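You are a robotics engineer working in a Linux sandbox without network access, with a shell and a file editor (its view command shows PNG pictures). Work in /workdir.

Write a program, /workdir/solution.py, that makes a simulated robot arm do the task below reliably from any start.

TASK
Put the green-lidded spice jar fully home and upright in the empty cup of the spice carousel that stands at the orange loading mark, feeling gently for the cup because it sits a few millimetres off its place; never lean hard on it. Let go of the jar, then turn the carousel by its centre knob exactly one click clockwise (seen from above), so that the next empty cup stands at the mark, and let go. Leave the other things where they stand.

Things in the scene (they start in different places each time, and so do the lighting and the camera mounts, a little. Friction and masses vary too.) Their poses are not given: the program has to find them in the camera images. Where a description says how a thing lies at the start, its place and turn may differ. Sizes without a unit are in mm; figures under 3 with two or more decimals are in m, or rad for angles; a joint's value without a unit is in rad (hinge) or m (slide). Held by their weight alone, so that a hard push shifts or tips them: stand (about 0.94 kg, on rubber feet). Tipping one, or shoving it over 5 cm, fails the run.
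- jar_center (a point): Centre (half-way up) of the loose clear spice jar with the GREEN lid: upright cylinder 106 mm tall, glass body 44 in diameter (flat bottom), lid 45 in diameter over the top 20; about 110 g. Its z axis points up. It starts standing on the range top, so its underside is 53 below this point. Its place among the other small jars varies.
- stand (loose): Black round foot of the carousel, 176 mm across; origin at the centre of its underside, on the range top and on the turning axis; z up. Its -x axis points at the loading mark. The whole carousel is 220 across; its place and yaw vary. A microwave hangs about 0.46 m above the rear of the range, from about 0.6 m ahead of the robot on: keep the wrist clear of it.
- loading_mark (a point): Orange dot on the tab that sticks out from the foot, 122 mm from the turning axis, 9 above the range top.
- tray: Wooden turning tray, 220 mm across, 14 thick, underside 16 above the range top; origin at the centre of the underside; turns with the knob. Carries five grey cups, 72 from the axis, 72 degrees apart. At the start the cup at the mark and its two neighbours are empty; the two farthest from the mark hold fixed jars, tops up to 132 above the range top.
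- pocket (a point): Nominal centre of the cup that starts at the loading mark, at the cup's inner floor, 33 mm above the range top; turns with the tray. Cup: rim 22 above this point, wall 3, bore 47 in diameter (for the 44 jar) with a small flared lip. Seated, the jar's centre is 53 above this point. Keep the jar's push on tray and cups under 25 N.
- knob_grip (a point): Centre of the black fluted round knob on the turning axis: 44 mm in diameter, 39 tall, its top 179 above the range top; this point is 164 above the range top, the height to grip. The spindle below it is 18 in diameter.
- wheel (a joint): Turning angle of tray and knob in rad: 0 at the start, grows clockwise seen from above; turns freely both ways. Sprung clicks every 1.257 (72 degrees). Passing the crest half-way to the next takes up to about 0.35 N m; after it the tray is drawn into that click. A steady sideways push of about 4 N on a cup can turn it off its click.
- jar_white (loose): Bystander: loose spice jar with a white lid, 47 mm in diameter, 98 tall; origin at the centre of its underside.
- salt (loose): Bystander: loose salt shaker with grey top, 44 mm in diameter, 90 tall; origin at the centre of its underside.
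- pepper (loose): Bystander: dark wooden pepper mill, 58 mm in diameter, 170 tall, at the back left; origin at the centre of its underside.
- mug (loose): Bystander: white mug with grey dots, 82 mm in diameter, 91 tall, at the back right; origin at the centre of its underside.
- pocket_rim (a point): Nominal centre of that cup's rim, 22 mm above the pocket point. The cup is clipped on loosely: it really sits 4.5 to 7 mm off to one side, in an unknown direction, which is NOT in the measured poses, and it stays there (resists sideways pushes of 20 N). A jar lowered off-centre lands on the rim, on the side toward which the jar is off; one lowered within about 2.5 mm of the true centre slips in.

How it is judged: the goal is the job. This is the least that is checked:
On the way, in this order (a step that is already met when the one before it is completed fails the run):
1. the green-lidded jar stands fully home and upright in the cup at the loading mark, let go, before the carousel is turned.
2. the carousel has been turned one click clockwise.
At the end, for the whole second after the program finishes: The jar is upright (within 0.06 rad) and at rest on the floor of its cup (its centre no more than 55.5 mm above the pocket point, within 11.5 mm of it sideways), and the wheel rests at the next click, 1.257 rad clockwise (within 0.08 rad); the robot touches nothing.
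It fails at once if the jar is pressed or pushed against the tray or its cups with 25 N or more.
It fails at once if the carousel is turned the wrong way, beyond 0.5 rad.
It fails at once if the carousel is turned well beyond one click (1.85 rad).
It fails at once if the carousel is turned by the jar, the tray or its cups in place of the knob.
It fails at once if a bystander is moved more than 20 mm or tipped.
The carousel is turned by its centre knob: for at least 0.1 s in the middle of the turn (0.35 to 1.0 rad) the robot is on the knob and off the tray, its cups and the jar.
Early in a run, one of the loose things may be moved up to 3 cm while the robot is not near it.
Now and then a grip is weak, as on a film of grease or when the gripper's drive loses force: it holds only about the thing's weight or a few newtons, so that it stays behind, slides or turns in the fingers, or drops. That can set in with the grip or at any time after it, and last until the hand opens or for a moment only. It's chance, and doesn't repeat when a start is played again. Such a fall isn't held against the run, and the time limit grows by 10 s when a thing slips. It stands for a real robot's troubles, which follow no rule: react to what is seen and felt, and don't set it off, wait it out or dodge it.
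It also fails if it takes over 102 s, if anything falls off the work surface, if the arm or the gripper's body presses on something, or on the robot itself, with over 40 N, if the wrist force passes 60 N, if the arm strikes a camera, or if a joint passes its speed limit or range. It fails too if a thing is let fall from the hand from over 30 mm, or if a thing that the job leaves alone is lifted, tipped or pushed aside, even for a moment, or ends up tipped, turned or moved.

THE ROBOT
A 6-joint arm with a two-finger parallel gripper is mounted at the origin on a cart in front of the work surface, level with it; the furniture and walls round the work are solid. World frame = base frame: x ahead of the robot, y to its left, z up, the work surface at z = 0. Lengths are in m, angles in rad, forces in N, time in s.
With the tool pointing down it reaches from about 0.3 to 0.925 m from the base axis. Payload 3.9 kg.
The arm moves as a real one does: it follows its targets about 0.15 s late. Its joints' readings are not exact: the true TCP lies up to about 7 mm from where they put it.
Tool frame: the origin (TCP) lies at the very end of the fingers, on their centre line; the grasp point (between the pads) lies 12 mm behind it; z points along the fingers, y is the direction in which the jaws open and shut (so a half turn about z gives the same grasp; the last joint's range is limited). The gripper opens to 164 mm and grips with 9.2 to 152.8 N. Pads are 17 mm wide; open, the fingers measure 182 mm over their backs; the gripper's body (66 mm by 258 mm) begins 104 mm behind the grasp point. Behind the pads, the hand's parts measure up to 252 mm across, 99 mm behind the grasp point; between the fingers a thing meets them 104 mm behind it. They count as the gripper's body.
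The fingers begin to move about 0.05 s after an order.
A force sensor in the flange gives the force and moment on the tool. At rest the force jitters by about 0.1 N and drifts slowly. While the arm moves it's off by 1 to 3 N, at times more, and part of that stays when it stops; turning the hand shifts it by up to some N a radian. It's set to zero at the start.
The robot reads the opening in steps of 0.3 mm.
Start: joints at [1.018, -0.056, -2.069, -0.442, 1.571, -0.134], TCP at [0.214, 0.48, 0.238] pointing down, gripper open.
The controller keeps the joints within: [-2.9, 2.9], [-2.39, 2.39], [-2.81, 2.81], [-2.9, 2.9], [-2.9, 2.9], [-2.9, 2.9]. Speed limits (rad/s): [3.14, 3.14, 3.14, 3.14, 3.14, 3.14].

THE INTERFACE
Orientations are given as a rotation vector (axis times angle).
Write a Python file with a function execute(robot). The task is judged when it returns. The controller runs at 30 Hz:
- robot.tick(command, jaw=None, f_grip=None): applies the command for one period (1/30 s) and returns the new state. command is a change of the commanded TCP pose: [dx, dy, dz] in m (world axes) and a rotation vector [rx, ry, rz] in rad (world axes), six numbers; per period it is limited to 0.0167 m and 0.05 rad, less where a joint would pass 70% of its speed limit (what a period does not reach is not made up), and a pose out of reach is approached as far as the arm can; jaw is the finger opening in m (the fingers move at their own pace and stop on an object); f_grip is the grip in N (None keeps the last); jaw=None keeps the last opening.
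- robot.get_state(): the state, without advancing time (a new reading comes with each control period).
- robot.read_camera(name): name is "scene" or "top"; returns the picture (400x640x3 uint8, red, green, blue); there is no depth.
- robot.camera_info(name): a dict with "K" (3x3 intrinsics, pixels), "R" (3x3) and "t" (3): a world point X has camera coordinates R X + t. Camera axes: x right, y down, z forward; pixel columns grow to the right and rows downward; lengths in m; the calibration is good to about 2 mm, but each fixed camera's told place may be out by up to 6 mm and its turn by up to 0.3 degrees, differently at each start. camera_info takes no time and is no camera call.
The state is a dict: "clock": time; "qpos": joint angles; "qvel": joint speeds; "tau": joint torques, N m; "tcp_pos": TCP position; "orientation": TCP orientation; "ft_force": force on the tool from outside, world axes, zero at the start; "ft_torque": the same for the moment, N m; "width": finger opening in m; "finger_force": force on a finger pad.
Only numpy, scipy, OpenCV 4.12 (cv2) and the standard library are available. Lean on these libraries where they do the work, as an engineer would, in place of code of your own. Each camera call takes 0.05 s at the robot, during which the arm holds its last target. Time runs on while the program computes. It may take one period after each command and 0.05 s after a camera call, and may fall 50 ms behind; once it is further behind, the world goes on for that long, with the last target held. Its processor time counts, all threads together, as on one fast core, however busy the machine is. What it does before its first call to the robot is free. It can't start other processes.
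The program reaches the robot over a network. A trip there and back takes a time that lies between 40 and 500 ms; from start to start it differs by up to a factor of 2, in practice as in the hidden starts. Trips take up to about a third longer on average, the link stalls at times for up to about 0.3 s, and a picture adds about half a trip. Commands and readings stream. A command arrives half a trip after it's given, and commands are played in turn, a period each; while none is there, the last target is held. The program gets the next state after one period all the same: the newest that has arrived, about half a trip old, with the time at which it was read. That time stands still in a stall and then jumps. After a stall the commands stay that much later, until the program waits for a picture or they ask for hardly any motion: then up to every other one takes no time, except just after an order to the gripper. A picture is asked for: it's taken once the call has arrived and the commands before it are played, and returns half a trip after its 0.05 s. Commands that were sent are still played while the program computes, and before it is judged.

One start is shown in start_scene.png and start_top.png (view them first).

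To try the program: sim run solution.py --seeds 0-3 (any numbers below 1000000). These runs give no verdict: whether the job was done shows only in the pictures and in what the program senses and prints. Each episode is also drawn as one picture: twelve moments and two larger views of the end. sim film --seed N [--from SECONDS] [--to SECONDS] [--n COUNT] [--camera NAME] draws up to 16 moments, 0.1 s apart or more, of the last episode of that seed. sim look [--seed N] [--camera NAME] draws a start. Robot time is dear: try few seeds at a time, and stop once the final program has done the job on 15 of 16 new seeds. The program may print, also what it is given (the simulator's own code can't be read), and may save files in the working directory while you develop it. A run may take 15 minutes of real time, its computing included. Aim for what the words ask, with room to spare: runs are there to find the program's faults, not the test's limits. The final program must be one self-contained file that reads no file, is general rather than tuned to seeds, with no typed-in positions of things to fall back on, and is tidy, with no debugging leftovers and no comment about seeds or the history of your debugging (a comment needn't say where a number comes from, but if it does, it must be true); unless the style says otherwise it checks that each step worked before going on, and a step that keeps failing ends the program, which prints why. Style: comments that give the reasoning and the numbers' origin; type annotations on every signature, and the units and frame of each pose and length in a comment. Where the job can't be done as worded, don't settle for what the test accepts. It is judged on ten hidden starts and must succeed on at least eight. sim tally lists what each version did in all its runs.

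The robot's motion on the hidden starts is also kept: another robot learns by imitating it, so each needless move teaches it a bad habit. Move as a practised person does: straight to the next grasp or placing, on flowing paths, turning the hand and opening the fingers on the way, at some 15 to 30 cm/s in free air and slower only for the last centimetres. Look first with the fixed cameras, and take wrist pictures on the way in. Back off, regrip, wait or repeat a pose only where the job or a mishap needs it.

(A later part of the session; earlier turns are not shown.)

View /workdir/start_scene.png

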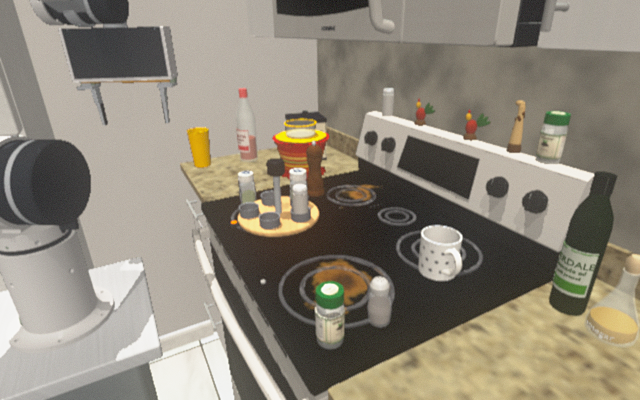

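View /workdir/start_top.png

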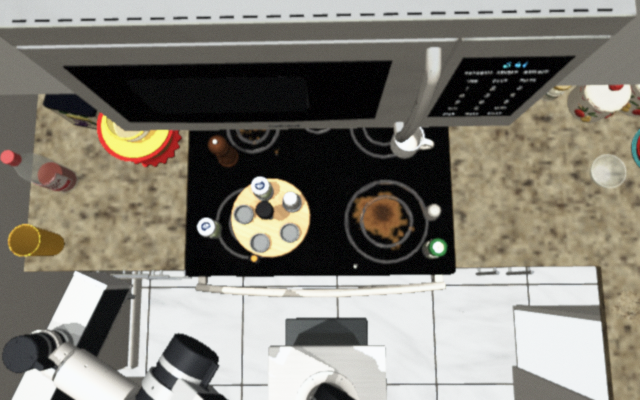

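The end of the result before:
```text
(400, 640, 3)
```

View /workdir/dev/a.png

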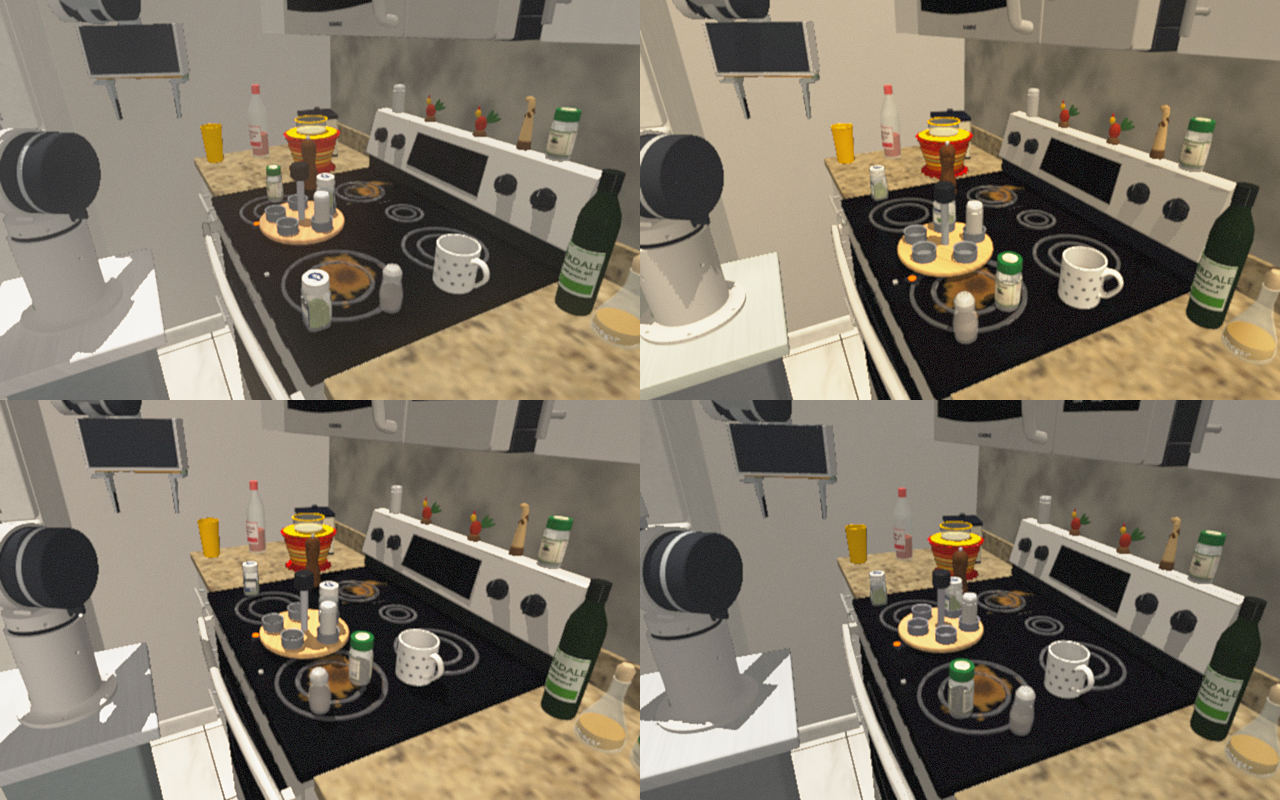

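```bash
cd /workdir; cat > dev/snap.py <<'E'
import pickle, hashlib
def execute(robot):
    d={}
    for n in ("scene","top"):
        d[n]=(robot.read_camera(n),robot.camera_info(n))
    k=hashlib.md5(d['top'][1]['t'].tobytes()).hexdigest()[:6]
    pickle.dump(d,open(f'/workdir/dev/snap_{k}.pkl','wb'))
    print('KEY',k,robot.get_state()['clock'])
E
time sim run dev/snap.py --seeds 0-15 | tee dev/snap.log | grep -E "ran|KEY"
python3 - <<'E'
import re,os
t=open('/workdir/dev/snap.log').read()
for s,k in re.findall(r'seed (\d+): ran.*?KEY (\w+)',t,re.S): os.rename(f'/workdir/dev/snap_{k}.pkl',f'/workdir/dev/s{s}.pkl')
import pickle,cv2,numpy as np
ims=[pickle.load(open(f'/workdir/dev/s{s}.pkl','rb'))['top'][0][110:300,160:480,::-1] for s in range(16)]
ims=[cv2.resize(i,None,fx=1.5,fy=1.5,interpolation=cv2.INTER_CUBIC) for i in ims]
cv2.imwrite('/workdir/dev/a.png',np.vstack([np.hstack(ims[i*4:i*4+4]) for i in range(4)]))
ims=[pickle.load(open(f'/workdir/dev/s{s}.pkl','rb'))['scene'][0][130:370,170:490,::-1] for s in range(16)]
ims=[cv2.resize(i,None,fx=1.5,fy=1.5,interpolation=cv2.INTER_CUBIC) for i in ims]
cv2.imwrite('/workdir/dev/b.png',np.vstack([np.hstack(ims[i*4:i*4+4]) for i in range(4)]))
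E
```

View /workdir/dev/a.png

View /workdir/dev/b.png

```text
seed 0: ran (1.72 s)
    KEY 9287f8 0.375
seed 1: ran (1.72 s)
    KEY c0e3e3 0.35
seed 2: ran (1.87 s)
    KEY 9cd068 0.5083
seed 3: ran (1.67 s)
    KEY 78be34 0.3333
seed 4: ran (1.74 s)
    KEY 2a312c 0.3667
seed 5: ran (1.91 s)
    KEY f68a09 0.5333
seed 6: ran (1.75 s)
    KEY 647d4e 0.3917
seed 7: ran (1.64 s)
    KEY 582e47 0.3
seed 8: ran (1.83 s)
    KEY d2c1d0 0.4583
seed 9: ran (1.65 s)
    KEY 928704 0.3083
seed 10: ran (1.77 s)
    KEY 0a1e95 0.4083
seed 11: ran (1.63 s)
    KEY 8ca17a 0.2917
seed 12: ran (1.76 s)
    KEY b6a229 0.4
seed 13: ran (1.81 s)
    KEY 6585ef 0.4417
seed 14: ran (1.7 s)
    KEY ba8265 0.3583
seed 15: ran (1.7 s)
    KEY c78835 0.35

real	0m21.815s
user	0m0.029s
sys	0m0.010s
```

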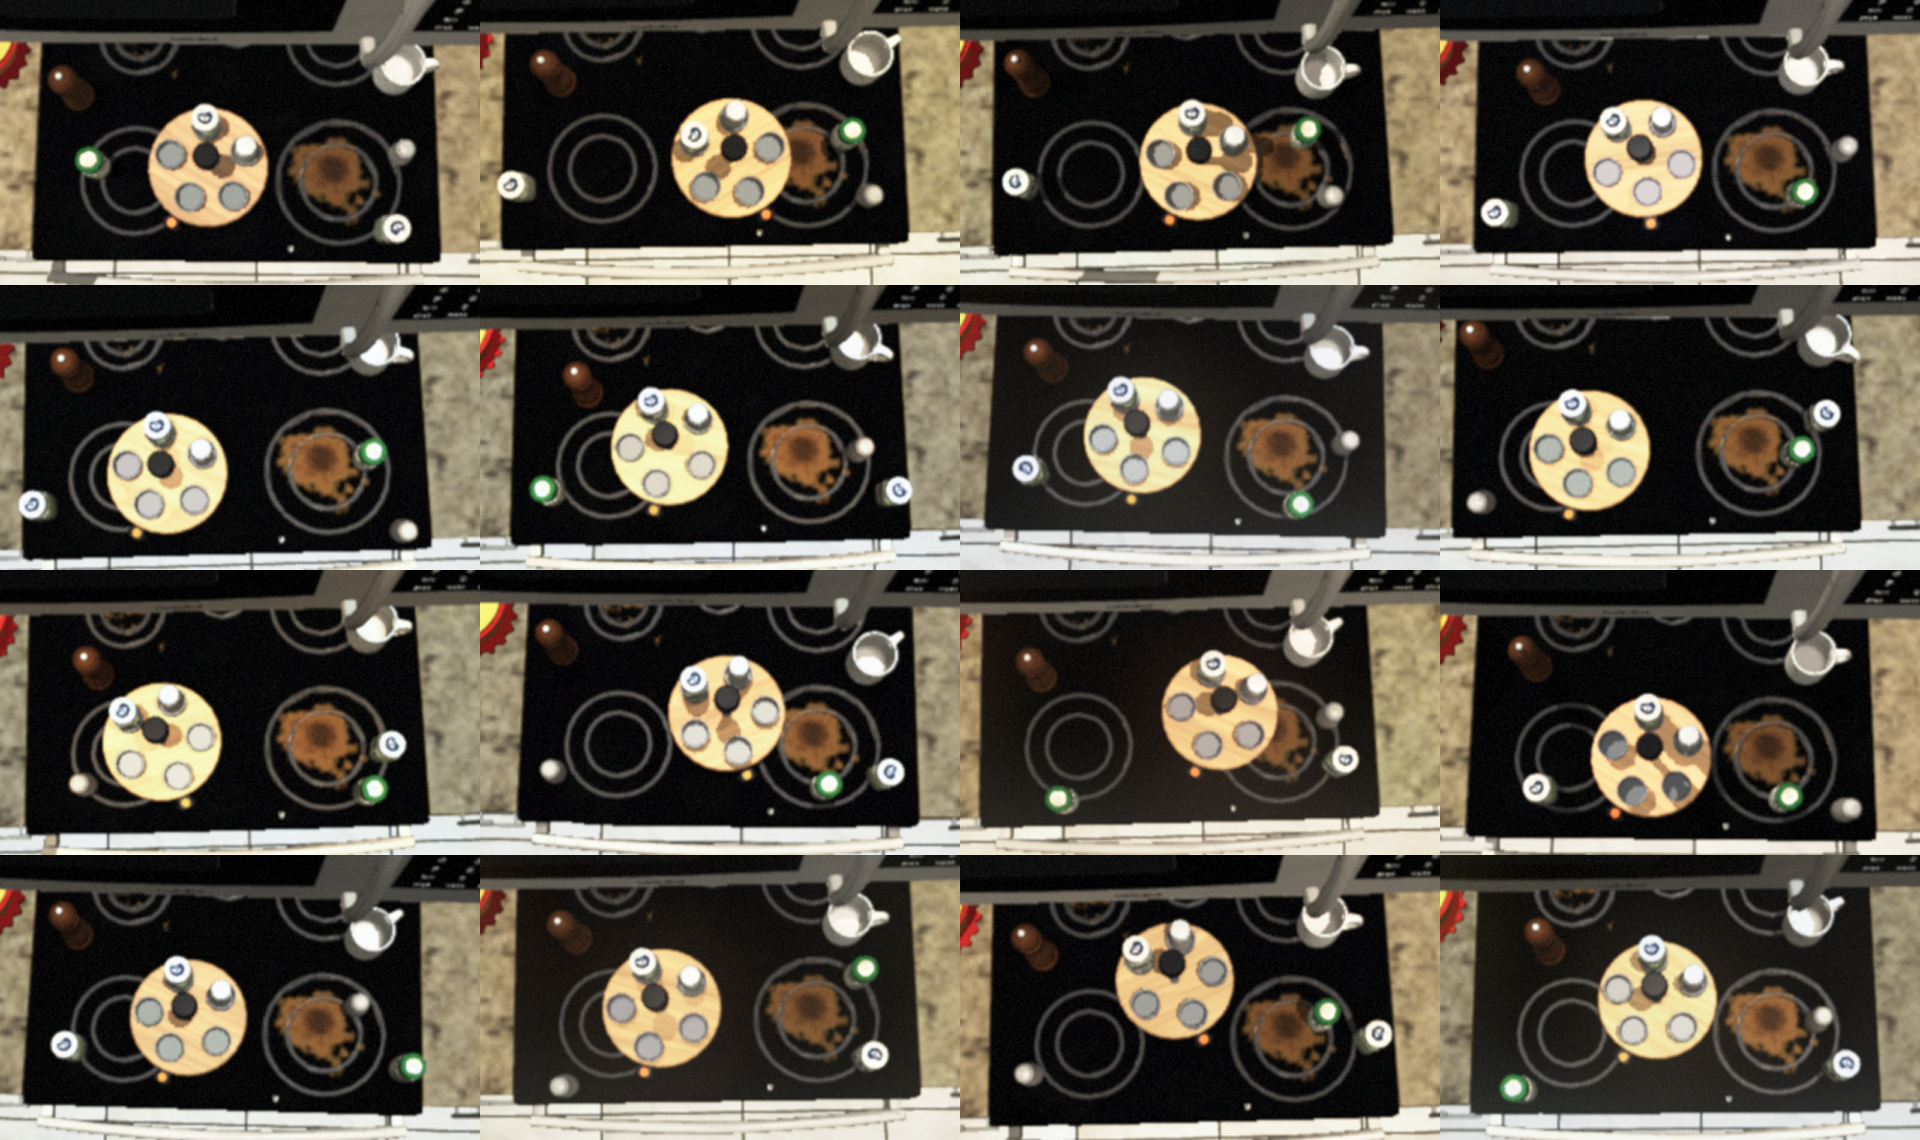

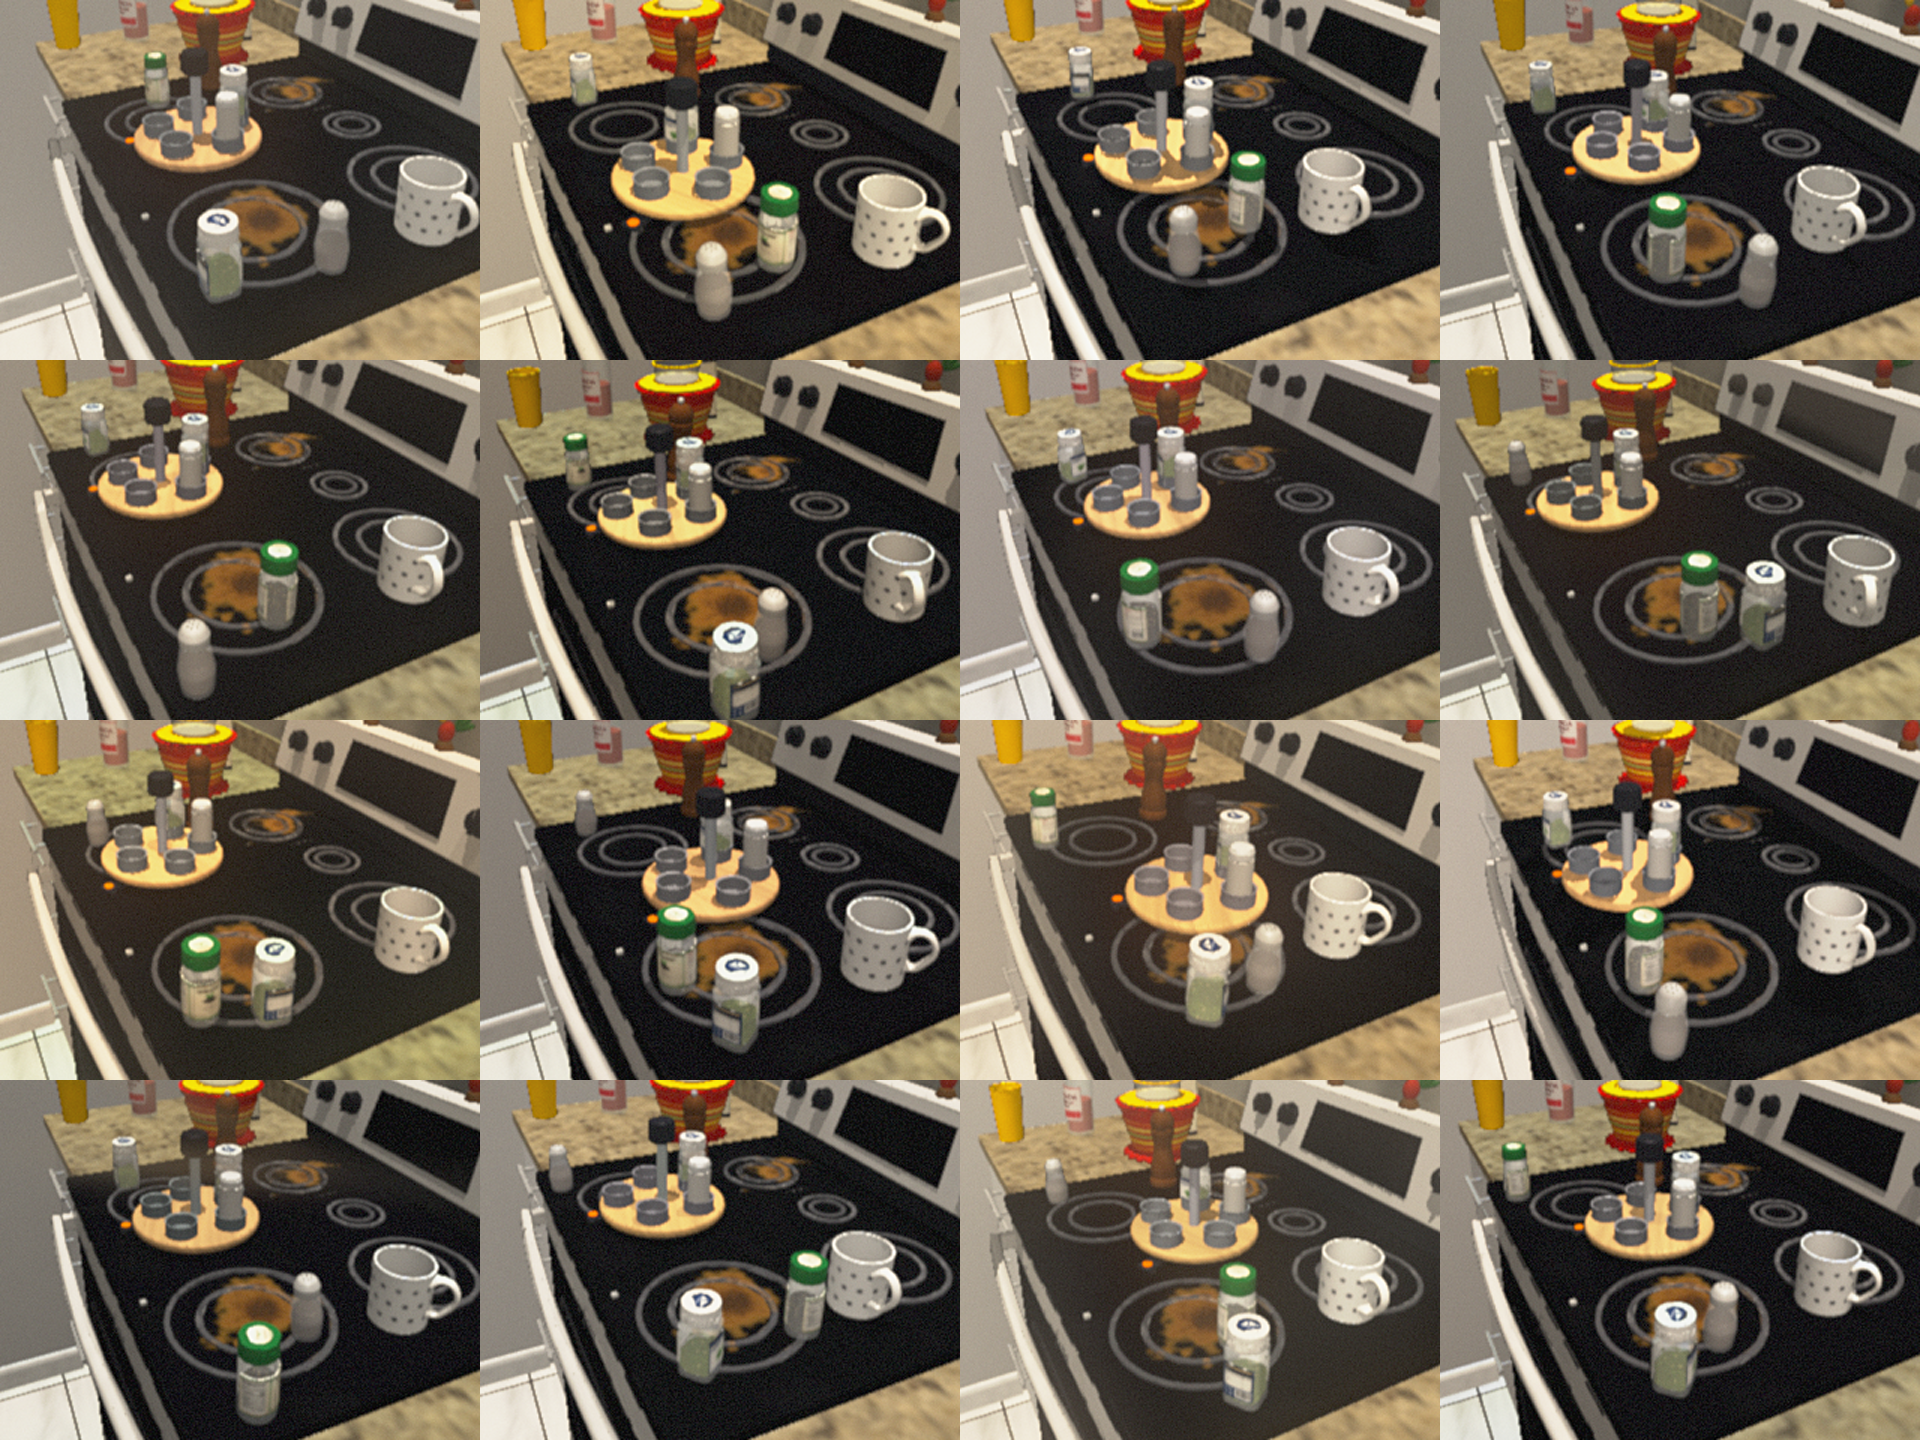

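```bash
cd /workdir; cat > dev/u.py <<'E'
import pickle,cv2,numpy as np
def load(s): return pickle.load(open(f'/workdir/dev/s{s}.pkl','rb'))
def proj(c,X):
    p=(np.asarray(X)@c['R'].T+c['t'])@c['K'].T
    return p[...,:2]/p[...,2:]
def rect(img,c,z,x0,x1,y0,y1,res):
    xs=np.arange(x1,x0,-res);ys=np.arange(y1,y0,-res)
    X,Y=np.meshgrid(xs,ys,indexing='ij')
    p=proj(c,np.stack([X,Y,np.full_like(X,z)],-1)).astype(np.float32)
    return cv2.remap(img,p[...,0],p[...,1],cv2.INTER_CUBIC)
def grid(ims,n):
    ims=list(ims)
    while len(ims)%n: ims.append(ims[0]*0)
    return np.vstack([np.hstack(ims[i:i+n]) for i in range(0,len(ims),n)])
def save(n,im): cv2.imwrite('/workdir/dev/'+n+'.png',im[...,::-1])
E
cd dev; python3 - <<'E'
from u import *
ims=[]
for s in range(16):
    d=load(s)
    print(s,[ (np.round(-d[n][1]['R'].T@d[n][1]['t'],3),np.round(d[n][1]['K'][[0,0,1],[0,2,2]],1)) for n in d])
for s in (0,2,4,11):
    d=load(s)
    im=rect(*d['top'],0.03,0.3,0.8,-0.45,0.45,0.001).copy()
    for x in np.arange(0.3,0.8,0.1): cv2.line(im,(0,int((0.8-x)*1000)),(20,int((0.8-x)*1000)),(255,0,0))
    ims.append(im)
save('a',grid(ims,2))
ims=[cv2.resize(load(s)['scene'][0][140:330,200:420],None,fx=4,fy=4,interpolation=cv2.INTER_CUBIC) for s in (0,2,4,11)]
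save('b',grid(ims,2))
E
```

View /workdir/dev/a.png

View /workdir/dev/b.png

View /workdir/pics/film_1_0.png

```text
0 [(array([ 0.18 , -0.752,  0.491]), array([385.2, 316.5, 196.9])), (array([0.341, 0.032, 1.416]), array([506. , 313.6, 202.8]))]
1 [(array([ 0.196, -0.734,  0.494]), array([385.2, 316.5, 196.9])), (array([0.341, 0.021, 1.412]), array([506. , 313.6, 202.8]))]
2 [(array([ 0.175, -0.752,  0.499]), array([385.2, 316.5, 196.9])), (array([0.327, 0.014, 1.441]), array([506. , 313.6, 202.8]))]
3 [(array([ 0.184, -0.741,  0.504]), array([385.2, 316.5, 196.9])), (array([0.342, 0.013, 1.436]), array([506. , 313.6, 202.8]))]
4 [(array([ 0.191, -0.73 ,  0.515]), array([385.2, 316.5, 196.9])), (array([0.343, 0.019, 1.408]), array([506. , 313.6, 202.8]))]
5 [(array([ 0.187, -0.724,  0.492]), array([385.2, 316.5, 196.9])), (array([0.317, 0.02 , 1.438]), array([506. , 313.6, 202.8]))]
6 [(array([ 0.197, -0.724,  0.516]), array([385.2, 316.5, 196.9])), (array([3.250e-01, 1.000e-03, 1.439e+00]), array([506. , 313.6, 202.8]))]
7 [(array([ 0.166, -0.745,  0.488]), array([385.2, 316.5, 196.9])), (array([0.342, 0.03 , 1.408]), array([506. , 313.6, 202.8]))]
8 [(array([ 0.165, -0.733,  0.511]), array([385.2, 316.5, 196.9])), (array([0.316, 0.026, 1.43 ]), array([506. , 313.6, 202.8]))]
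9 [(array([ 0.176, -0.72 ,  0.491]), array([385.2, 316.5, 196.9])), (array([0.315, 0.015, 1.436]), array([506. , 313.6, 202.8]))]
10 [(array([ 0.166, -0.731,  0.49 ]), array([385.2, 316.5, 196.9])), (array([0.33 , 0.016, 1.442]), array([506. , 313.6, 202.8]))]
11 [(array([ 0.167, -0.728,  0.512]), array([385.2, 316.5, 196.9])), (array([0.318, 0.018, 1.41 ]), array([506. , 313.6, 202.8]))]
12 [(array([ 0.196, -0.737,  0.506]), array([385.2, 316.5, 196.9])), (array([0.322, 0.012, 1.441]), array([506. , 313.6, 202.8]))]
13 [(array([ 0.184, -0.734,  0.493]), array([385.2, 316.5, 196.9])), (array([0.341, 0.006, 1.418]), array([506. , 313.6, 202.8]))]
14 [(array([ 0.185, -0.737,  0.49 ]), array([385.2, 316.5, 196.9])), (array([0.317, 0.015, 1.41 ]), array([506. , 313.6, 202.8]))]
15 [(array([ 0.161, -0.739,  0.488]), array([385.2, 316.5, 196.9])), (array([0.321, 0.004, 1.409]), array([506. , 313.6, 202.8]))]
```

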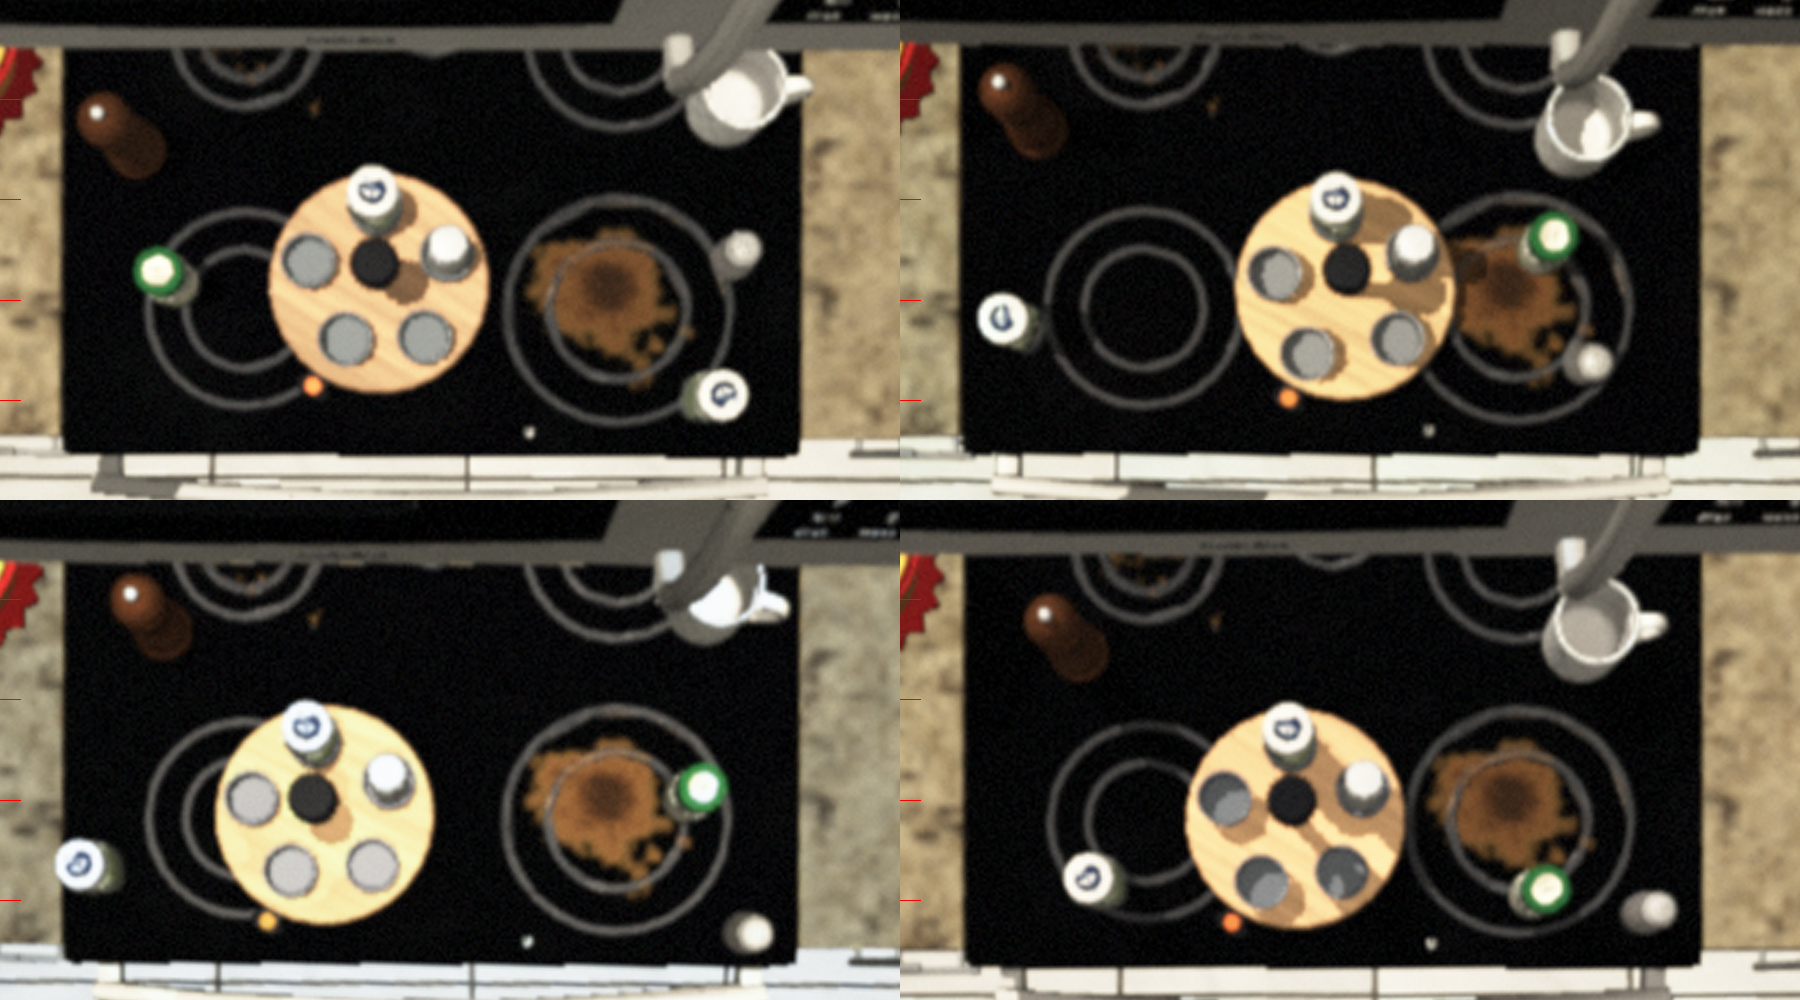

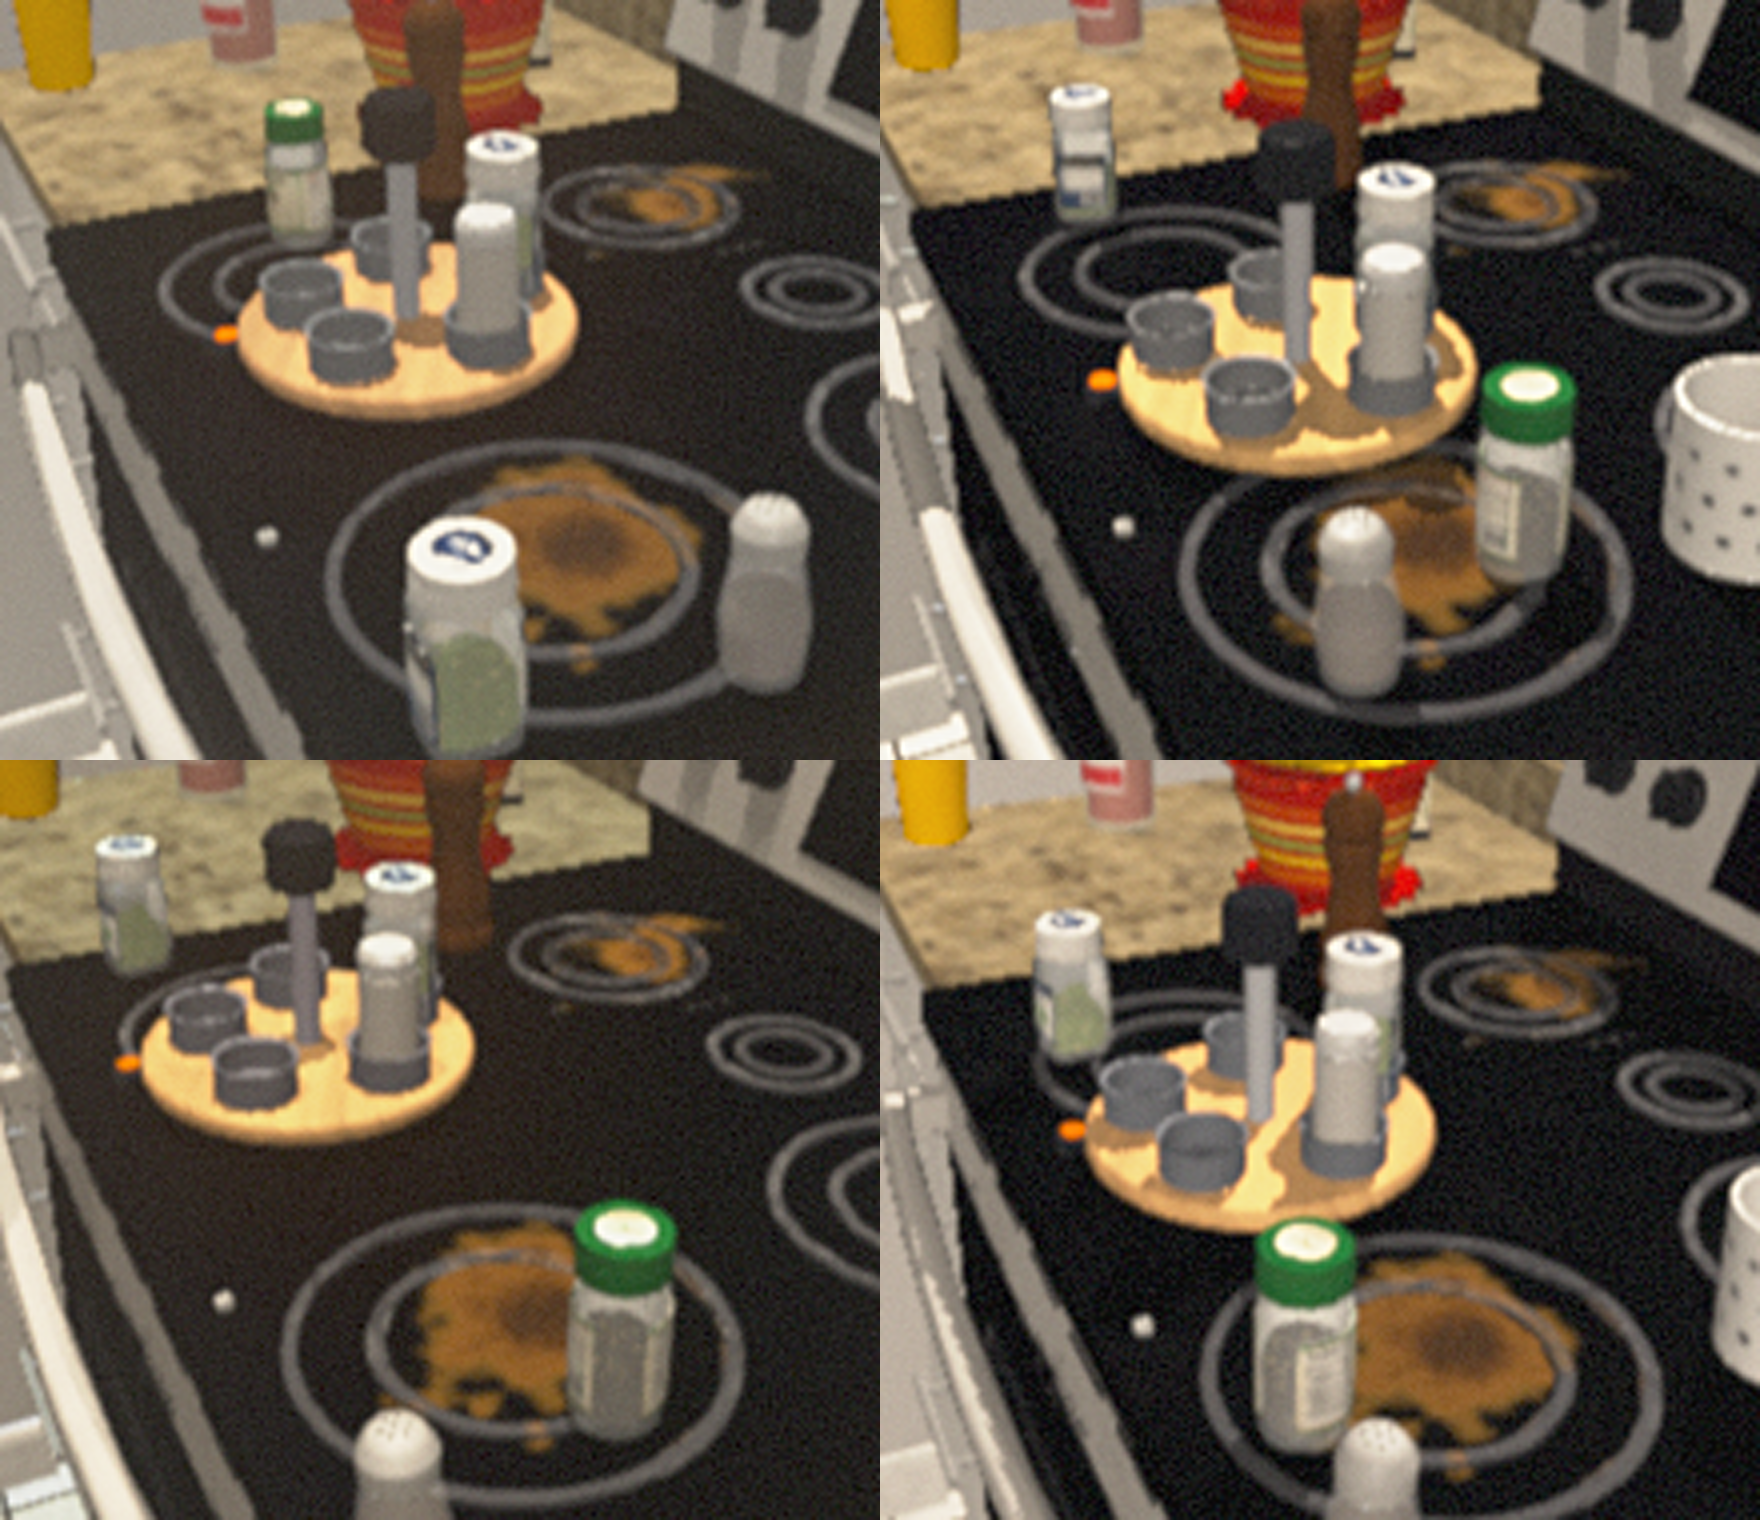

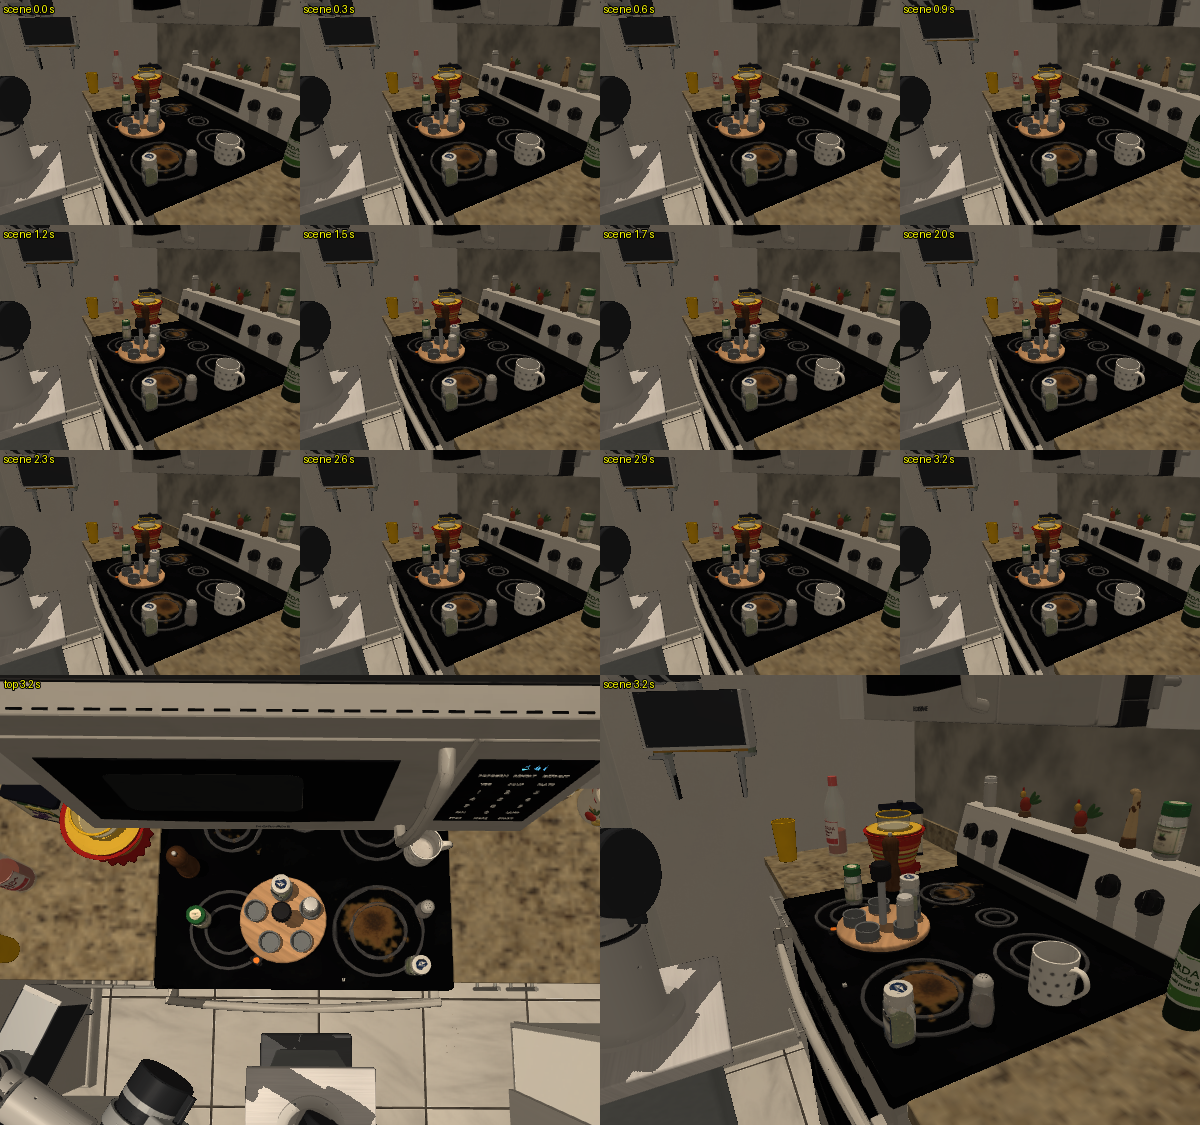

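```bash
cd /workdir/dev; cat > vis.py <<'E'
import numpy as np, cv2
from scipy.optimize import least_squares
class View:
    def __init__(s,img,info):
        s.rgb=img.astype(np.float32); s.K,s.R,s.t=(np.asarray(info[k],float) for k in 'KRt'); s.eye=-s.R.T@s.t
    def project(s,X):
        p=(np.asarray(X)@s.R.T+s.t)@s.K.T
        return p[...,:2]/p[...,2:]
    def at(s,px):
        px=px.astype(np.float32)
        return cv2.remap(s.rgb,px[...,0],px[...,1],cv2.INTER_LINEAR,borderMode=cv2.BORDER_REPLICATE)
    def sample(s,xy,z):
        return s.at(s.project(np.concatenate([xy,np.broadcast_to(z,xy.shape[:-1])[...,None]],-1)))
def unit(a): return np.stack([np.cos(a),np.sin(a)],-1)
RES=0.002
GRID=np.stack(np.meshgrid(np.arange(0.30,0.78,RES),np.arange(-0.46,0.46,RES),indexing='ij'),-1)
def ring(r0,r1):
    n=int(r1/RES)+1; d=np.hypot(*np.mgrid[-n:n+1,-n:n+1])*RES
    k=((d>=r0)&(d<=r1)).astype(np.float32); return k/k.sum()
def green(c): return (c[...,1]-np.maximum(c[...,0],c[...,2]))/(c[...,1]+20)
def warm(c): return (c[...,0]-c[...,2])/(c[...,0]+c[...,2]+30)
def edge(v,xy,r,z,feat,sign,span=0.008,n=72):
    a=np.linspace(0,2*np.pi,n,endpoint=False); u=unit(a)
    rs=r+np.arange(-span,span+1e-9,0.0005)
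    f=feat(v.sample(xy+u[:,None]*rs[None,:,None],z))
    g=sign*cv2.GaussianBlur(np.gradient(f,axis=1),(0,0),2.0,sigmaY=0.5)
    i=g.argmax(1); ok=(i>1)&(i<len(rs)-2)
    return xy+u*rs[i][:,None],ok,g.max(1),u
def fit(pts,xy,r):
    o=least_squares(lambda p:np.linalg.norm(pts-p[:2],axis=1)-p[2],[*xy,r],loss='cauchy',f_scale=0.0007,x_scale=0.001)
    return o.x[:2],o.x[2],np.mean(np.abs(o.fun)<0.0015)
def circle(v,xy,r,z,feat,sign,span=0.008):
    for k in range(2):
        p,ok,g,u=edge(v,xy,r,z,feat,sign,span if k==0 else 0.005)
        xy,rr,q=fit(p[ok],xy,r)
    return xy,rr,q*ok.mean()
def find_tray(v):
    c=v.sample(GRID,0.03)
    wood=((c[...,0]>120)&(warm(c)>0.1)).astype(np.float32)
    sc=cv2.filter2D(wood,-1,ring(0.1,0.108))-cv2.filter2D(wood,-1,ring(0.113,0.122))
    i=np.unravel_index(sc.argmax(),sc.shape)
    return circle(v,GRID[i],0.11,0.03,lambda c:c[...,0],-1),sc.max()
def find_mark(v,ax):
    a=np.radians(np.arange(0,360,0.5))
    c=v.sample(ax+unit(a)[:,None]*np.array([0.119,0.122,0.125])[None,:,None],0.009).mean(1)
    f=c[:,0]-c[:,2]
    from scipy.ndimage import uniform_filter1d as uf
    f=uf(f,9,mode='wrap'); f=f-np.maximum(np.roll(f,14),np.roll(f,-14))
    return a[f.argmax()],f.max()
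def find_lid(v,z=0.106):
    c=v.sample(GRID,z); g=np.clip(green(c),0,0.25)/0.25
    sc=cv2.filter2D(g,-1,ring(0.016,0.021))-cv2.filter2D(g,-1,ring(0,0.009))
    i=np.unravel_index(sc.argmax(),sc.shape)
    return GRID[i],sc.max()
E
cat > t1.py <<'E'
from u import *
from vis import *
import time
np.set_printoptions(precision=1,suppress=True,linewidth=200)
for s in range(16):
    v=View(*load(s)['top']); t=time.process_time()
    (ax,r,q),sc=find_tray(v); a,ms=find_mark(v,ax)
    out=[]
    for k in (0,-1,1):
        nom=ax+0.072*unit(a+k*2*np.pi/5)
        xy,rr,qq=circle(v,nom,0.0275,0.045,warm,1,0.011)
        d=xy-nom; u=unit(a+k*2*np.pi/5)
        out.append(np.array([d@u,d@[-u[1],u[0]],np.linalg.norm(d),rr,qq/1000])*1000)
    kn=circle(v,ax,0.022,0.172,lambda c:c[...,0],1)
    j,js=find_lid(v); j1=circle(v,j,0.0135,0.106,lambda c:c[...,2]+c[...,0],-1,0.005); j2=circle(v,j,0.0225,0.10,lambda c:c[...,1]-0.5*(c[...,0]+c[...,2]),-1,0.005)
    print(s,ax*1e3,'%.1f %.2f %.2f a%.0f %.0f'%(r*1e3,q,sc,np.degrees(a),ms),*out,'kn',(kn[0]-ax)*1e3,'| %.2f'%js,j1[0]*1e3,(j2[0]-j1[0])*1e3,'%.1f %.1f %.3f'%(j1[1]*1e3,j2[1]*1e3,time.process_time()-t))
E
python3 t1.py
```

```text
0 [517.6  71.6] 109.8 0.94 0.90 a146 135 [-6.   5.8  8.4 26.2  0.9] [-1.  -0.8  1.3 26.7  1. ] [ 0.7  2.   2.1 26.3  1. ] kn [-1.1 -0.7] | 0.97 [519.8 278.9] [0.2 0.6] 14.7 23.2 0.078
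1 [498.7 -24.2] 109.7 1.00 0.90 a211 150 [-1.6 -7.   7.2 25.9  0.9] [ 0.9 -0.6  1.1 26.   0.8] [-0.4 -0.9  1.  26.5  0.9] kn [-1.1 -0.2] | 0.98 [ 533.8 -234.4] [ 0.5 -0.9] 14.7 23.0 0.069
2 [511.2   5.5] 110.0 0.96 0.89 a152 153 [ 2.6 -0.3  2.6 26.2  0.9] [-2.8 -1.6  3.3 26.3  0.9] [ 1.7  3.4  3.9 26.7  0.9] kn [-1.2 -1.1] | 0.99 [ 552.3 -192.5] [ 0.7 -0. ] 14.5 23.2 0.064
3 [513.7  69. ] 109.8 0.94 0.90 a186 129 [-7.4  0.7  7.4 25.7  1. ] [-0.5 -1.3  1.4 25.9  0.9] [-0.4  0.8  0.8 26.1  1. ] kn [-1.  -0.4] | 0.97 [ 441.3 -217. ] [ 0.5 -0.7] 14.8 23.1 0.060
4 [485.7 125.8] 109.6 0.96 0.90 a150 133 [-6.5  0.3  6.5 25.5  1. ] [-0.2  0.3  0.4 25.8  0.9] [-0.7  0.5  0.9 25.5  1. ] kn [-0.7 -0.7] | 0.96 [ 504.  -238.2] [ 0.6 -0.4] 14.8 23.2 0.064
5 [518.9  92.4] 109.6 0.94 0.90 a164 131 [ 2.5 -4.1  4.8 25.6  1. ] [ 0.3  0.1  0.3 25.6  0.9] [-1.9  1.   2.2 25.9  1. ] kn [-0.9  0.1] | 0.95 [437.1 312.8] [0.6 0.7] 14.5 23.0 0.060
6 [523.5  98.7] 109.7 0.94 0.88 a172 122 [-4.7 -1.7  5.  26.6  0.9] [ 1.  -0.7  1.2 26.8  0.9] [-0.5 -0.   0.5 26.3  1. ] kn [-1.   0.3] | 0.96 [ 396.2 -188.1] [ 0.1 -0.6] 14.4 22.7 0.063
7 [499.  141.4] 109.7 0.94 0.90 a161 136 [-6.8  1.3  6.9 25.7  1. ] [ 0.3  0.2  0.4 25.9  0.9] [-0.7  0.6  0.9 25.8  1. ] kn [-1.5 -0.4] | 0.97 [ 487.  -232.6] [ 0.2 -0.9] 14.7 23.2 0.069
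8 [505.9 135.3] 110.3 0.94 0.88 a200 123 [ 1.2  4.9  5.  25.9  0.9] [-0.8 -0.6  1.  26.1  0.8] [ 0.1  1.5  1.5 26.7  0.9] kn [-0.6 -0.6] | 0.95 [ 401.8 -240.1] [ 0.4 -0.9] 14.6 23.1 0.067
9 [555.5   5.2] 109.8 0.94 0.79 a199 123 [ 5.2 -4.2  6.7 27.1  0.7] [ 0.2  0.8  0.9 26.5  0.9] [ 0.2 -1.2  1.3 26.3  0.9] kn [-0.8 -0.5] | 0.97 [ 417.6 -174.4] [ 0.2 -1. ] 14.7 23.0 0.060
10 [545.7 -58.5] 109.4 0.92 0.83 a156 133 [-3.5  3.1  4.7 26.6  1. ] [ 0.9 -1.   1.4 26.5  0.9] [-1.5  0.1  1.5 26.3  1. ] kn [-1.4  0.1] | 0.98 [388.4 233.5] [0.  0.9] 14.6 22.8 0.064
11 [481.9  55.3] 109.7 0.96 0.91 a148 160 [ 0.2  7.8  7.8 25.5  0.9] [-1.3  0.1  1.3 25.7  0.8] [ 0.5 -0.3  0.6 24.9  0.8] kn [-1.  -1.1] | 0.97 [ 406.5 -184.8] [ 0.4 -0.6] 14.8 23.0 0.061
12 [512.9  90.2] 109.4 0.93 0.90 a158 139 [-3.9 -6.   7.2 25.8  1. ] [ 1.2  0.4  1.3 26.4  1. ] [-0.7 -0.8  1.  25.8  1. ] kn [-1.8 -0.3] | 0.97 [ 424.5 -313.4] [ 1.1 -0.1] 14.6 22.6 0.064
13 [519.  117.4] 109.7 0.94 0.90 a164 133 [ 4.2 -1.5  4.4 26.5  1. ] [ 1.2 -0.5  1.3 26.8  1. ] [-0.6 -0.3  0.7 26.2  1. ] kn [-0.8 -0.4] | 0.97 [ 571.  -247.1] [ 0.8 -0.4] 14.7 23.0 0.060
14 [599.   52.9] 109.8 0.89 0.85 a205 151 [ 1.7  0.7  1.8 27.   1. ] [-0.5 -3.   3.  27.2  0.9] [-0.9  2.6  2.8 27.3  1. ] kn [-0.9  0.5] | 0.98 [ 521.4 -214.3] [ 0.7 -0.1] 14.7 23.2 0.066
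15 [545.9  51.6] 109.4 0.93 0.90 a148 115 [ 1.2 -6.6  6.7 26.4  1. ] [ 1.5 -0.5  1.6 27.5  0.9] [-1.3 -0.3  1.4 26.5  0.9] kn [-0.8 -0.2] | 0.95 [381.5 296.3] [0.4 0.9] 14.4 23.0 0.062
```

```bash
cd /workdir/dev; cat > t2.py <<'E'
from u import *
from vis import *
ims=[]
for s in (2,14,9,0,4,11):
    d=load(s);v=View(*d['top'])
    (ax,r,q),sc=find_tray(v); a,ms=find_mark(v,ax)
    res=0.0005;h=0.14
    im=rect(*d['top'],0.045,ax[0]-h,ax[0]+h,ax[1]-h,ax[1]+h,res).copy()
    P=lambda xy:(int((ax[1]+h-xy[1])/res),int((ax[0]+h-xy[0])/res))
    for k in (0,-1,1):
        nom=ax+0.072*unit(a+k*2*np.pi/5)
        xy,rr,qq=circle(v,nom,0.0275,0.045,warm,1,0.011)
        p,ok,g,u=edge(v,xy,0.0275,0.045,warm,1,0.005)
        for q in p: cv2.circle(im,P(q),1,(255,0,0),-1)
        cv2.circle(im,P(nom),53,(0,0,255),1)
    ims.append(im)
save('a',grid(ims,3))
E
python3 t2.py
```

View /workdir/dev/a.png

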